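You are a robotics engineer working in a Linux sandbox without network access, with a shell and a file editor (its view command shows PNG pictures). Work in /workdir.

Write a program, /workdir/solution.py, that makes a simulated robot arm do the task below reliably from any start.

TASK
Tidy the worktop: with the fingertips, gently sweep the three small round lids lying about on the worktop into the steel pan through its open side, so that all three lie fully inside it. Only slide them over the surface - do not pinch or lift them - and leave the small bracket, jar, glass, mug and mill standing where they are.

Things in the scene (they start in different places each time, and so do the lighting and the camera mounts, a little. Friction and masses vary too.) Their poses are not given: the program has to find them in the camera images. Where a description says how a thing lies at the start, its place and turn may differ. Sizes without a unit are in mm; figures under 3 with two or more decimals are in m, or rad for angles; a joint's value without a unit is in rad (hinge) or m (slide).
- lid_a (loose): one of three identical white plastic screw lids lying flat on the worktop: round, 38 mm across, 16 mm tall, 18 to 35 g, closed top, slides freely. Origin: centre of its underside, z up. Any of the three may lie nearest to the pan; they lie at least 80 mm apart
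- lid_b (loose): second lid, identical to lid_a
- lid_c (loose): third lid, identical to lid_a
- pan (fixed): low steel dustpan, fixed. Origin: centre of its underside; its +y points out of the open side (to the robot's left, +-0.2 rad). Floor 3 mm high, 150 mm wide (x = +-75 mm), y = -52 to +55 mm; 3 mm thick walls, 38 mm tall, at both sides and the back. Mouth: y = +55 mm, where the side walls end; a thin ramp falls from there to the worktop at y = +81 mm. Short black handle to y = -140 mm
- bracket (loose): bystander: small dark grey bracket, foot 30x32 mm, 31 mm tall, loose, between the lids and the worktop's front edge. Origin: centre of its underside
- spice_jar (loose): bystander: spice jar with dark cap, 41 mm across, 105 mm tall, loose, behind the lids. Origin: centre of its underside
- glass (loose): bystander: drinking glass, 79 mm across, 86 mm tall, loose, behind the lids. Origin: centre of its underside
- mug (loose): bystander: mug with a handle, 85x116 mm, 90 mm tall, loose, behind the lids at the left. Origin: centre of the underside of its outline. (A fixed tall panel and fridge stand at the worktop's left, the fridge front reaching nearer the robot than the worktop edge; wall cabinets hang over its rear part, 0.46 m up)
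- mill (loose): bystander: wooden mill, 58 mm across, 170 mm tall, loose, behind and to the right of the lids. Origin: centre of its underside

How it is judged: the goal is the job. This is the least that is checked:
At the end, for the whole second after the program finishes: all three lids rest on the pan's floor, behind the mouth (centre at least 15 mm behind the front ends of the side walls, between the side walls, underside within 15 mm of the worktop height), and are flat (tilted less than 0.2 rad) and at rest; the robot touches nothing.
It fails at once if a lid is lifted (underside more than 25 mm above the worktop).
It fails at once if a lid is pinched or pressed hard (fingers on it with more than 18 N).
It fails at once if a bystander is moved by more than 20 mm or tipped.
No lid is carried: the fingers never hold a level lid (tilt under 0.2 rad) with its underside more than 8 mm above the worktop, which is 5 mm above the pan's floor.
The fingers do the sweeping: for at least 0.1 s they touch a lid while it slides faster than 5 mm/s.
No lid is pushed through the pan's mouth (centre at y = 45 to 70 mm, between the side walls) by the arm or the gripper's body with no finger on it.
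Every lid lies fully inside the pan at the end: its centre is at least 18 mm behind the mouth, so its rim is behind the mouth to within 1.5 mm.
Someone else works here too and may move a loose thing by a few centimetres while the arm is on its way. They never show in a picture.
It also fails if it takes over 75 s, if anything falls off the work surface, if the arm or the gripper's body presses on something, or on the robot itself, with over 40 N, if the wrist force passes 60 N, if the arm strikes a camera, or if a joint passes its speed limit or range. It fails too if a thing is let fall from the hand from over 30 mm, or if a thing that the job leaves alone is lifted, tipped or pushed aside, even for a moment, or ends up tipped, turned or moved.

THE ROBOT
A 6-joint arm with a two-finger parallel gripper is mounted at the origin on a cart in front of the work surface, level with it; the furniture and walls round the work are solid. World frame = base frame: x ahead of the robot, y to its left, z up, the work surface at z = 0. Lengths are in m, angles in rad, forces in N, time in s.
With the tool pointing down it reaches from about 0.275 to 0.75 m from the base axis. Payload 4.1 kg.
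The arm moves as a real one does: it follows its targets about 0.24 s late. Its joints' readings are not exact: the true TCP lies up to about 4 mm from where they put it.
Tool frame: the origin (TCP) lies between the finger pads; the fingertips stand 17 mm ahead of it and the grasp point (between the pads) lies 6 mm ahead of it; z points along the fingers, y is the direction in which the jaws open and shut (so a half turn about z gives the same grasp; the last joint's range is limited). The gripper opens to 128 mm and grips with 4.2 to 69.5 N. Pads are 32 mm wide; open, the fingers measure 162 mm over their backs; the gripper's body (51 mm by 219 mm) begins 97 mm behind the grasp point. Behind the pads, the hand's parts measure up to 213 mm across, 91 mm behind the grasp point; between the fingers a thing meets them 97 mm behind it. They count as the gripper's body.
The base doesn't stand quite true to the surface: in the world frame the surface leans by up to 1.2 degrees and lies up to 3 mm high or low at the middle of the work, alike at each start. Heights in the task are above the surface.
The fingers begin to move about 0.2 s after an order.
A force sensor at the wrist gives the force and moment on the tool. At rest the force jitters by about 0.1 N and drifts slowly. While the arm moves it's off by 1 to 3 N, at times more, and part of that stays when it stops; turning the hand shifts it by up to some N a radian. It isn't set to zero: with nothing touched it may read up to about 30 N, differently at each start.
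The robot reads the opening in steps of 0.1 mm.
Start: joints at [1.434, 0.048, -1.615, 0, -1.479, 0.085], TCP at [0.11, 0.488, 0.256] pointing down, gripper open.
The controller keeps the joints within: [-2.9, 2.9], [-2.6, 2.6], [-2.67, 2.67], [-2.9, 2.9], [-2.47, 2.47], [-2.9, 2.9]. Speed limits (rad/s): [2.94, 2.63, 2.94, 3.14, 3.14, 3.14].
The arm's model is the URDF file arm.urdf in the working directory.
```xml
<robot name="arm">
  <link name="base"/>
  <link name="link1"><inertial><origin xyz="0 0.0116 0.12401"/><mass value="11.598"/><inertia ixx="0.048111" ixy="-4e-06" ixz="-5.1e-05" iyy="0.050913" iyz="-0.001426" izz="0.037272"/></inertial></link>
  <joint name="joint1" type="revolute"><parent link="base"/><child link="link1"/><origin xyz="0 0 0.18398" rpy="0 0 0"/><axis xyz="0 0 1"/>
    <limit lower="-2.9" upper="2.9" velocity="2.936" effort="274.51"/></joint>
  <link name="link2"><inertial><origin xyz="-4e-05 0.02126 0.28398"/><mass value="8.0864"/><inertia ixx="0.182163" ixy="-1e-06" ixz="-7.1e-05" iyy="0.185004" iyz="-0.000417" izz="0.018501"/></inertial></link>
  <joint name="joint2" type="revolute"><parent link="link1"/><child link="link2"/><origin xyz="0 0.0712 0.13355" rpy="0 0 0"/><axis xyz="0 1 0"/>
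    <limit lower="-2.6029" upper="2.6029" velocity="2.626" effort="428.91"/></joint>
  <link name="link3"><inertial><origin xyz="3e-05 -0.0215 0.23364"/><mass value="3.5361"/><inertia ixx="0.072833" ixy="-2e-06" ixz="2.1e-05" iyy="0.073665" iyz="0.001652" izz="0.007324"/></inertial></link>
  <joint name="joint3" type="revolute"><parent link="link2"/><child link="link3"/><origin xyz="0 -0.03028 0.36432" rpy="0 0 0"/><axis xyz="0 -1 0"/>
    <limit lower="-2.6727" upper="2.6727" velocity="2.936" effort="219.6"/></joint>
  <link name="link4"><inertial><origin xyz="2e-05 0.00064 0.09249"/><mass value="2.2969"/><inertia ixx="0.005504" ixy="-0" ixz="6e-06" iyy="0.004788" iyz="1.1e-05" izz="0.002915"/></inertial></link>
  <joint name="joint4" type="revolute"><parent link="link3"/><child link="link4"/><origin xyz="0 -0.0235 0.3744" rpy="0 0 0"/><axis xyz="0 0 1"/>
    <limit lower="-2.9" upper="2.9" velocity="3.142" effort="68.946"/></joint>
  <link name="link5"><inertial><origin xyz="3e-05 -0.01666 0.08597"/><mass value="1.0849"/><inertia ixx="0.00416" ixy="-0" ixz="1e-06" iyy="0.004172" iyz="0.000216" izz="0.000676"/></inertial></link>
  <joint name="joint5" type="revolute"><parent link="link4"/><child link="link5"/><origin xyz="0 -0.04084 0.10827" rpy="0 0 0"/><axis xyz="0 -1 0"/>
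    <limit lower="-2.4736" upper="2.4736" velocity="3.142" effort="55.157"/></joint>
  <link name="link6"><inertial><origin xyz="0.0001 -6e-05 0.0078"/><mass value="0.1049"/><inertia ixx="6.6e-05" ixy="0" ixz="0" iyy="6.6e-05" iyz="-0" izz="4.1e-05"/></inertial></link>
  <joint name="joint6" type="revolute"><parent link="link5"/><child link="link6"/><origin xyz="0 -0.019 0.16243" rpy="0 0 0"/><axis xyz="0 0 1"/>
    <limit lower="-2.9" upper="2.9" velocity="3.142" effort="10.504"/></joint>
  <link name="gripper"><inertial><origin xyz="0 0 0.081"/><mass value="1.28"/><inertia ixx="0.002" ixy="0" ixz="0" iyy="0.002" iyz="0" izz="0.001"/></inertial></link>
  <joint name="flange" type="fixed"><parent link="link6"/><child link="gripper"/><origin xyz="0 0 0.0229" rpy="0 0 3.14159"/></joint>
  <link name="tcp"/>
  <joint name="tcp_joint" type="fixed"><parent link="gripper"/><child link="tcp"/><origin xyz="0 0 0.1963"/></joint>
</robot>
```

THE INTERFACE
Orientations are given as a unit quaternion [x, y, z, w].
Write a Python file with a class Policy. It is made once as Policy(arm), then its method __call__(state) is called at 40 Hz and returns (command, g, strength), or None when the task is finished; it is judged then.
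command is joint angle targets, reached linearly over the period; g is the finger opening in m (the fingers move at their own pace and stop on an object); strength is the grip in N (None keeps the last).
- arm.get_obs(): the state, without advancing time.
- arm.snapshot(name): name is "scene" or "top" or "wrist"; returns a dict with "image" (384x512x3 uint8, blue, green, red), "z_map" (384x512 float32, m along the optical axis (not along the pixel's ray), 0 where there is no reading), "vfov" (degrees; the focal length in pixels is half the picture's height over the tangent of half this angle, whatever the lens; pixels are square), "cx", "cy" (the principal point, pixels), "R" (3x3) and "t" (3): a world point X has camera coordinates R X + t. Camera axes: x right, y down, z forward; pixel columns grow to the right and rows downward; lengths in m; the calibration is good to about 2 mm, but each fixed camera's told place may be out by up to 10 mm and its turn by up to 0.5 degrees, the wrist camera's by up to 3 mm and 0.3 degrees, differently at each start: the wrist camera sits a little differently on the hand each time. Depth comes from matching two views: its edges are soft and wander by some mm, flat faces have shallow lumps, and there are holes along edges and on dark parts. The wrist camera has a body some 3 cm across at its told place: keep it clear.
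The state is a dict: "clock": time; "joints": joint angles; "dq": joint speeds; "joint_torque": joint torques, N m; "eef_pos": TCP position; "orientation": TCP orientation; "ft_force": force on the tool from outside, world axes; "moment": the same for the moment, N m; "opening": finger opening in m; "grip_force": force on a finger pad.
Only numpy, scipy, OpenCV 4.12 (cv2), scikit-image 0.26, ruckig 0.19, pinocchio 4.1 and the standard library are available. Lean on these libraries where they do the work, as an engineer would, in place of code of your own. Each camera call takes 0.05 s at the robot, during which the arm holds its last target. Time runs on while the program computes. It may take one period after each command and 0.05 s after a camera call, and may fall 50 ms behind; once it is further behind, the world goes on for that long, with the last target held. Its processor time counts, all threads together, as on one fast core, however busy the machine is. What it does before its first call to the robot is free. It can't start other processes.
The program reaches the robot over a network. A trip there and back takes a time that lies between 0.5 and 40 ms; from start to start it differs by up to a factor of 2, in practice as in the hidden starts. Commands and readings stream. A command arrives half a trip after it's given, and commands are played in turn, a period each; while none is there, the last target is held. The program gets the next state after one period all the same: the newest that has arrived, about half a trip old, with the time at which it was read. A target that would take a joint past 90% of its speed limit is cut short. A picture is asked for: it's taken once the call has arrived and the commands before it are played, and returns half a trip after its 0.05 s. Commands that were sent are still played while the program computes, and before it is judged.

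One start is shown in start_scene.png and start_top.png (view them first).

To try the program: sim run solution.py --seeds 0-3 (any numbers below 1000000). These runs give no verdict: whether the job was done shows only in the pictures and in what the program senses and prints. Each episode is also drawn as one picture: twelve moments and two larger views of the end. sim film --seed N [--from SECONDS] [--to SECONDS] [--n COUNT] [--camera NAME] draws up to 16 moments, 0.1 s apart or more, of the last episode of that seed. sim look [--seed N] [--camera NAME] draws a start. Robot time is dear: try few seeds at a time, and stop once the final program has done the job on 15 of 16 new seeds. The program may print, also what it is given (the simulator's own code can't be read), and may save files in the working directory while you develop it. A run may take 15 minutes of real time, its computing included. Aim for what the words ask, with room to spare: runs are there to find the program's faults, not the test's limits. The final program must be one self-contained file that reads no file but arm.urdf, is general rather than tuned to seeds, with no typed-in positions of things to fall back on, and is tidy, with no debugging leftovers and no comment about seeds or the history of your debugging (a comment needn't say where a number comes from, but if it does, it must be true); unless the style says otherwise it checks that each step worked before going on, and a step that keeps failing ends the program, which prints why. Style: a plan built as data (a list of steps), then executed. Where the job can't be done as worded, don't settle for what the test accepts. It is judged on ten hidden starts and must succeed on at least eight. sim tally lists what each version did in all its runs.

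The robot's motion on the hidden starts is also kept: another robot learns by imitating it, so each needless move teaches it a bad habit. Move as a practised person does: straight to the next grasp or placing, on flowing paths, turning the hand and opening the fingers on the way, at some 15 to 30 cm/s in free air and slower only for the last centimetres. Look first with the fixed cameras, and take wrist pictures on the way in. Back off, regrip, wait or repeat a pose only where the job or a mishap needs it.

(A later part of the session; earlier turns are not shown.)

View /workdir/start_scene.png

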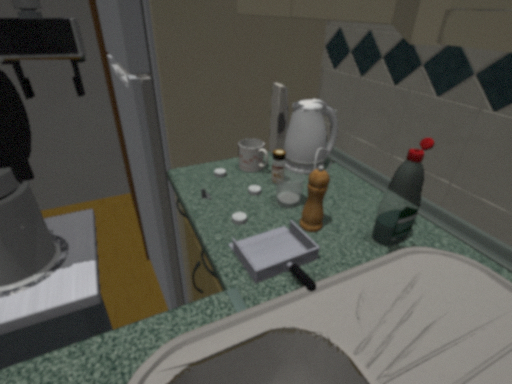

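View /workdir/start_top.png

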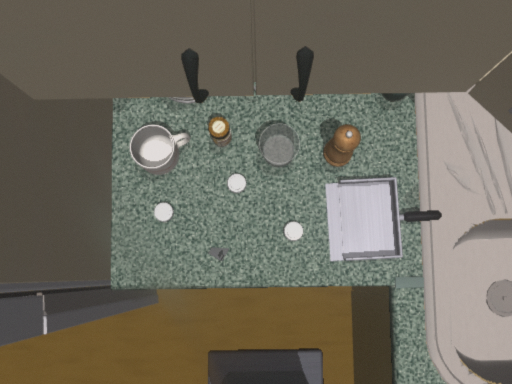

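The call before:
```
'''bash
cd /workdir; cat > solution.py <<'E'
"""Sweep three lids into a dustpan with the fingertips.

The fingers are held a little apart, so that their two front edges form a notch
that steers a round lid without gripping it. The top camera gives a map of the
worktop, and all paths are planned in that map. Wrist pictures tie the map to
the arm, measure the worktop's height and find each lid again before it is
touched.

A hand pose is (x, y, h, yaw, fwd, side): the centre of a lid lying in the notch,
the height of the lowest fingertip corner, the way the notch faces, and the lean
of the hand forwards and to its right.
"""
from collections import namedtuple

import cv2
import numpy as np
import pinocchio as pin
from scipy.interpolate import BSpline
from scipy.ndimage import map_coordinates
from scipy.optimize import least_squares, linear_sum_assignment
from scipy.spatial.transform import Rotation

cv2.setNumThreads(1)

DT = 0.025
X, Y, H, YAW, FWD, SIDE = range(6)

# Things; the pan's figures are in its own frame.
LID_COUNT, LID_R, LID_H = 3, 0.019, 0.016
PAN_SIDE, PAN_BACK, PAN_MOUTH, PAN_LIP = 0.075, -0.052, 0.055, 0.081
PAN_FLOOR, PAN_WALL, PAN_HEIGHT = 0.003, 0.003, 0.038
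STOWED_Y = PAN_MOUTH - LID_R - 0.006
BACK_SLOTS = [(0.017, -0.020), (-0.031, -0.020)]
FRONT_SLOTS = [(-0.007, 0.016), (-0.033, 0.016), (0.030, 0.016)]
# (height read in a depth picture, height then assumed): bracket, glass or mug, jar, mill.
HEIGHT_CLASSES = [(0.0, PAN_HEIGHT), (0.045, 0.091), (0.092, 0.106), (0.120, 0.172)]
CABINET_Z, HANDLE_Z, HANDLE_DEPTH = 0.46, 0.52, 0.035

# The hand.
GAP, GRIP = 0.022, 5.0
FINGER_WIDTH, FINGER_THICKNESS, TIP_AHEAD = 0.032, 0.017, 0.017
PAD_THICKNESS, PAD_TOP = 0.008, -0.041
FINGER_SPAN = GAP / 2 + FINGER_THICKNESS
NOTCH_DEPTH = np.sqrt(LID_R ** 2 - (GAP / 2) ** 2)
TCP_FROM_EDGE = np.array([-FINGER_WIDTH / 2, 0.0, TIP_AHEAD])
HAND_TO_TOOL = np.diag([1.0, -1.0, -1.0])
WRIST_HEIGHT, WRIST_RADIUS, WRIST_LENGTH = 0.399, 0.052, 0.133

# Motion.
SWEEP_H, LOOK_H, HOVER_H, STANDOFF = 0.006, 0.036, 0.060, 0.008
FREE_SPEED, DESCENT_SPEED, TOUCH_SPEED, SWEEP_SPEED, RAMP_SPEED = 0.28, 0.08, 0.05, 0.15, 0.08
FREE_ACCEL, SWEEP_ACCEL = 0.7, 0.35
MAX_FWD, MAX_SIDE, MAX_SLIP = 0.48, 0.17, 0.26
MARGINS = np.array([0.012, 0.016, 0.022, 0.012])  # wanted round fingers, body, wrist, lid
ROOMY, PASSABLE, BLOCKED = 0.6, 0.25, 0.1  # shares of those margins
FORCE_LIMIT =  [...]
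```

View /workdir/m.png

```text
data/s0.pkl 0.394 [ 0.471  0.089  0.585  0.199  0.588 -0.006] [ 0.488 -0.208] -0.20057316738357356 [0.396 0.319 0.392 0.646]
 lid 0 0.197 0.077 [11.28  30.351 48.294 10.569] [ 6.954 15.697 18.976] start [ 0.471  0.097  0.006 -1.52   0.002 -0.   ] maxlean [0.01 0.  ] maxh 0.24
 lid 1 0.220 0.029 [19.099 13.232 21.858 10.804] [ 9.073 18.485 21.858] start [ 0.587  0.207  0.004 -1.889  0.272  0.136] maxlean [0.272 0.142] maxh 0.072
there is no clear way to sweep any of the remaining lids
data/s1.pkl 0.306 [ 0.457  0.191  0.583  0.03   0.533 -0.053] [ 0.499 -0.238] 0.03563561140522964 [0.388 0.313 0.314 0.641]
 lid 2 0.057 0.061 [18.908 15.556 63.403 10.968] [ 6.942  7.934 31.657] start [ 0.535 -0.046  0.006 -1.821  0.     0.003] maxlean [0.011 0.041] maxh 0.24
 lid 1 0.054 0.041 [13.402 15.986 44.035 10.17 ] [ 8.057 15.088 21.755] start [ 0.587  0.037  0.006 -2.125  0.129  0.035] maxlean [0.129 0.035] maxh 0.087
 lid 0 0.027 0.025 [11.807 34.187 27.492 21.105] [ 9.029 57.818 27.492] start [ 0.456  0.199  0.006 -1.453  0.229 -0.   ] maxlean [0.229 0.   ] maxh 0.072
data/s2.pkl 0.117 [ 0.467 -0.016  0.501  0.235  0.569  0.009] [ 0.485 -0.154] 0.17302364157793493 [0.383 0.328 0.378 0.635]
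 lid 0 0.110 0.077 [11.253 45.224 75.737 10.717] [ 7.057  7.964 32.872] start [ 0.47  -0.009  0.006 -1.87   0.013  0.   ] maxlean [0.013 0.   ] maxh 0.24
 lid 1 0.177 0.032 [11.773 20.631 21.806 10.706] [ 9.592 20.631 21.806] start [ 0.502  0.243  0.006 -1.669  0.288 -0.011] maxlean [0.288 0.011] maxh 0.072
 lid 2 0.091 0.029 [12.521 15.088 61.622 25.611] [ 7.518 17.879 37.77 ] start [ 0.574  0.016  0.005 -2.2    0.076  0.109] maxlean [0.076 0.109] maxh 0.072
data/s3.pkl 0.209 [ 0.458  0.187  0.509  0.008  0.484 -0.055] [ 0.543 -0.223] -0.16783680115290545 [0.396 0.321 0.386 0.646]
 lid 2 0.058 0.031 [11.612 38.036 60.443 10.907] [ 6.941 47.705 67.124] start [ 0.479 -0.049  0.006 -0.865  0.     0.   ] maxlean [0.001 0.   ] maxh 0.24
 lid 1 0.056 0.038 [27.712 15.849 27.503 10.756] [ 6.932 37.038 43.095] start [ 0.506  0.016  0.006 -1.309  0.001  0.   ] maxlean [0.002 0.035] maxh 0.072
 lid 0 0.068 0.034 [33.826 15.855 22.639 39.672] [ 8.625 16.151 22.639] start [ 0.455  0.195  0.006 -1.223  0.187 -0.   ] maxlean [0.187 0.001] maxh 0.072
data/s4.pkl 0.152 [ 0.547  0.155  0.563 -0.033  0.575  0.089] [ 0.49  -0.228] -0.17422601769197166 [0.382 0.322 0.315 0.635]
 lid 2 0.207 0.046 [10.286 14.562 19.212 10.552] [7.566 7.583 7.666] start [ 0.579  0.096  0.006 -2.145  0.072 -0.022] maxlean [0.086 0.04 ] maxh 0.24
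 lid 0 0.131 0.047 [13.417 15.57  21.985 10.637] [ 7.734 14.465 21.985] start [ 0.549  0.162  0.006 -1.83   0.091 -0.003] maxlean [0.091 0.003] maxh 0.081
there is no clear way to sweep any of the remaining lids
data/s5.pkl 0.123 [ 0.484  0.019  0.559  0.12   0.526 -0.075] [ 0.527 -0.214] -0.08881308811892863 [0.39  0.32  0.386 0.642]
 lid 2 0.050 0.059 [13.297 23.02  70.495 10.434] [ 6.951 14.204 35.866] start [ 0.528 -0.068  0.006 -1.837  0.001  0.   ] maxlean [0.001 0.   ] maxh 0.24
 lid 0 0.102 0.022 [16.011 14.948 72.886 10.533] [ 6.924 40.552 58.175] start [ 0.481  0.027  0.006 -1.244  0.    -0.002] maxlean [0.065 0.17 ] maxh 0.071
 lid 1 0.034 0.024 [31.491 14.868 55.051 44.284] [ 7.862 14.122 51.119] start [ 0.561  0.128  0.005 -1.793  0.112  0.072] maxlean [0.112 0.072] maxh 0.072
```

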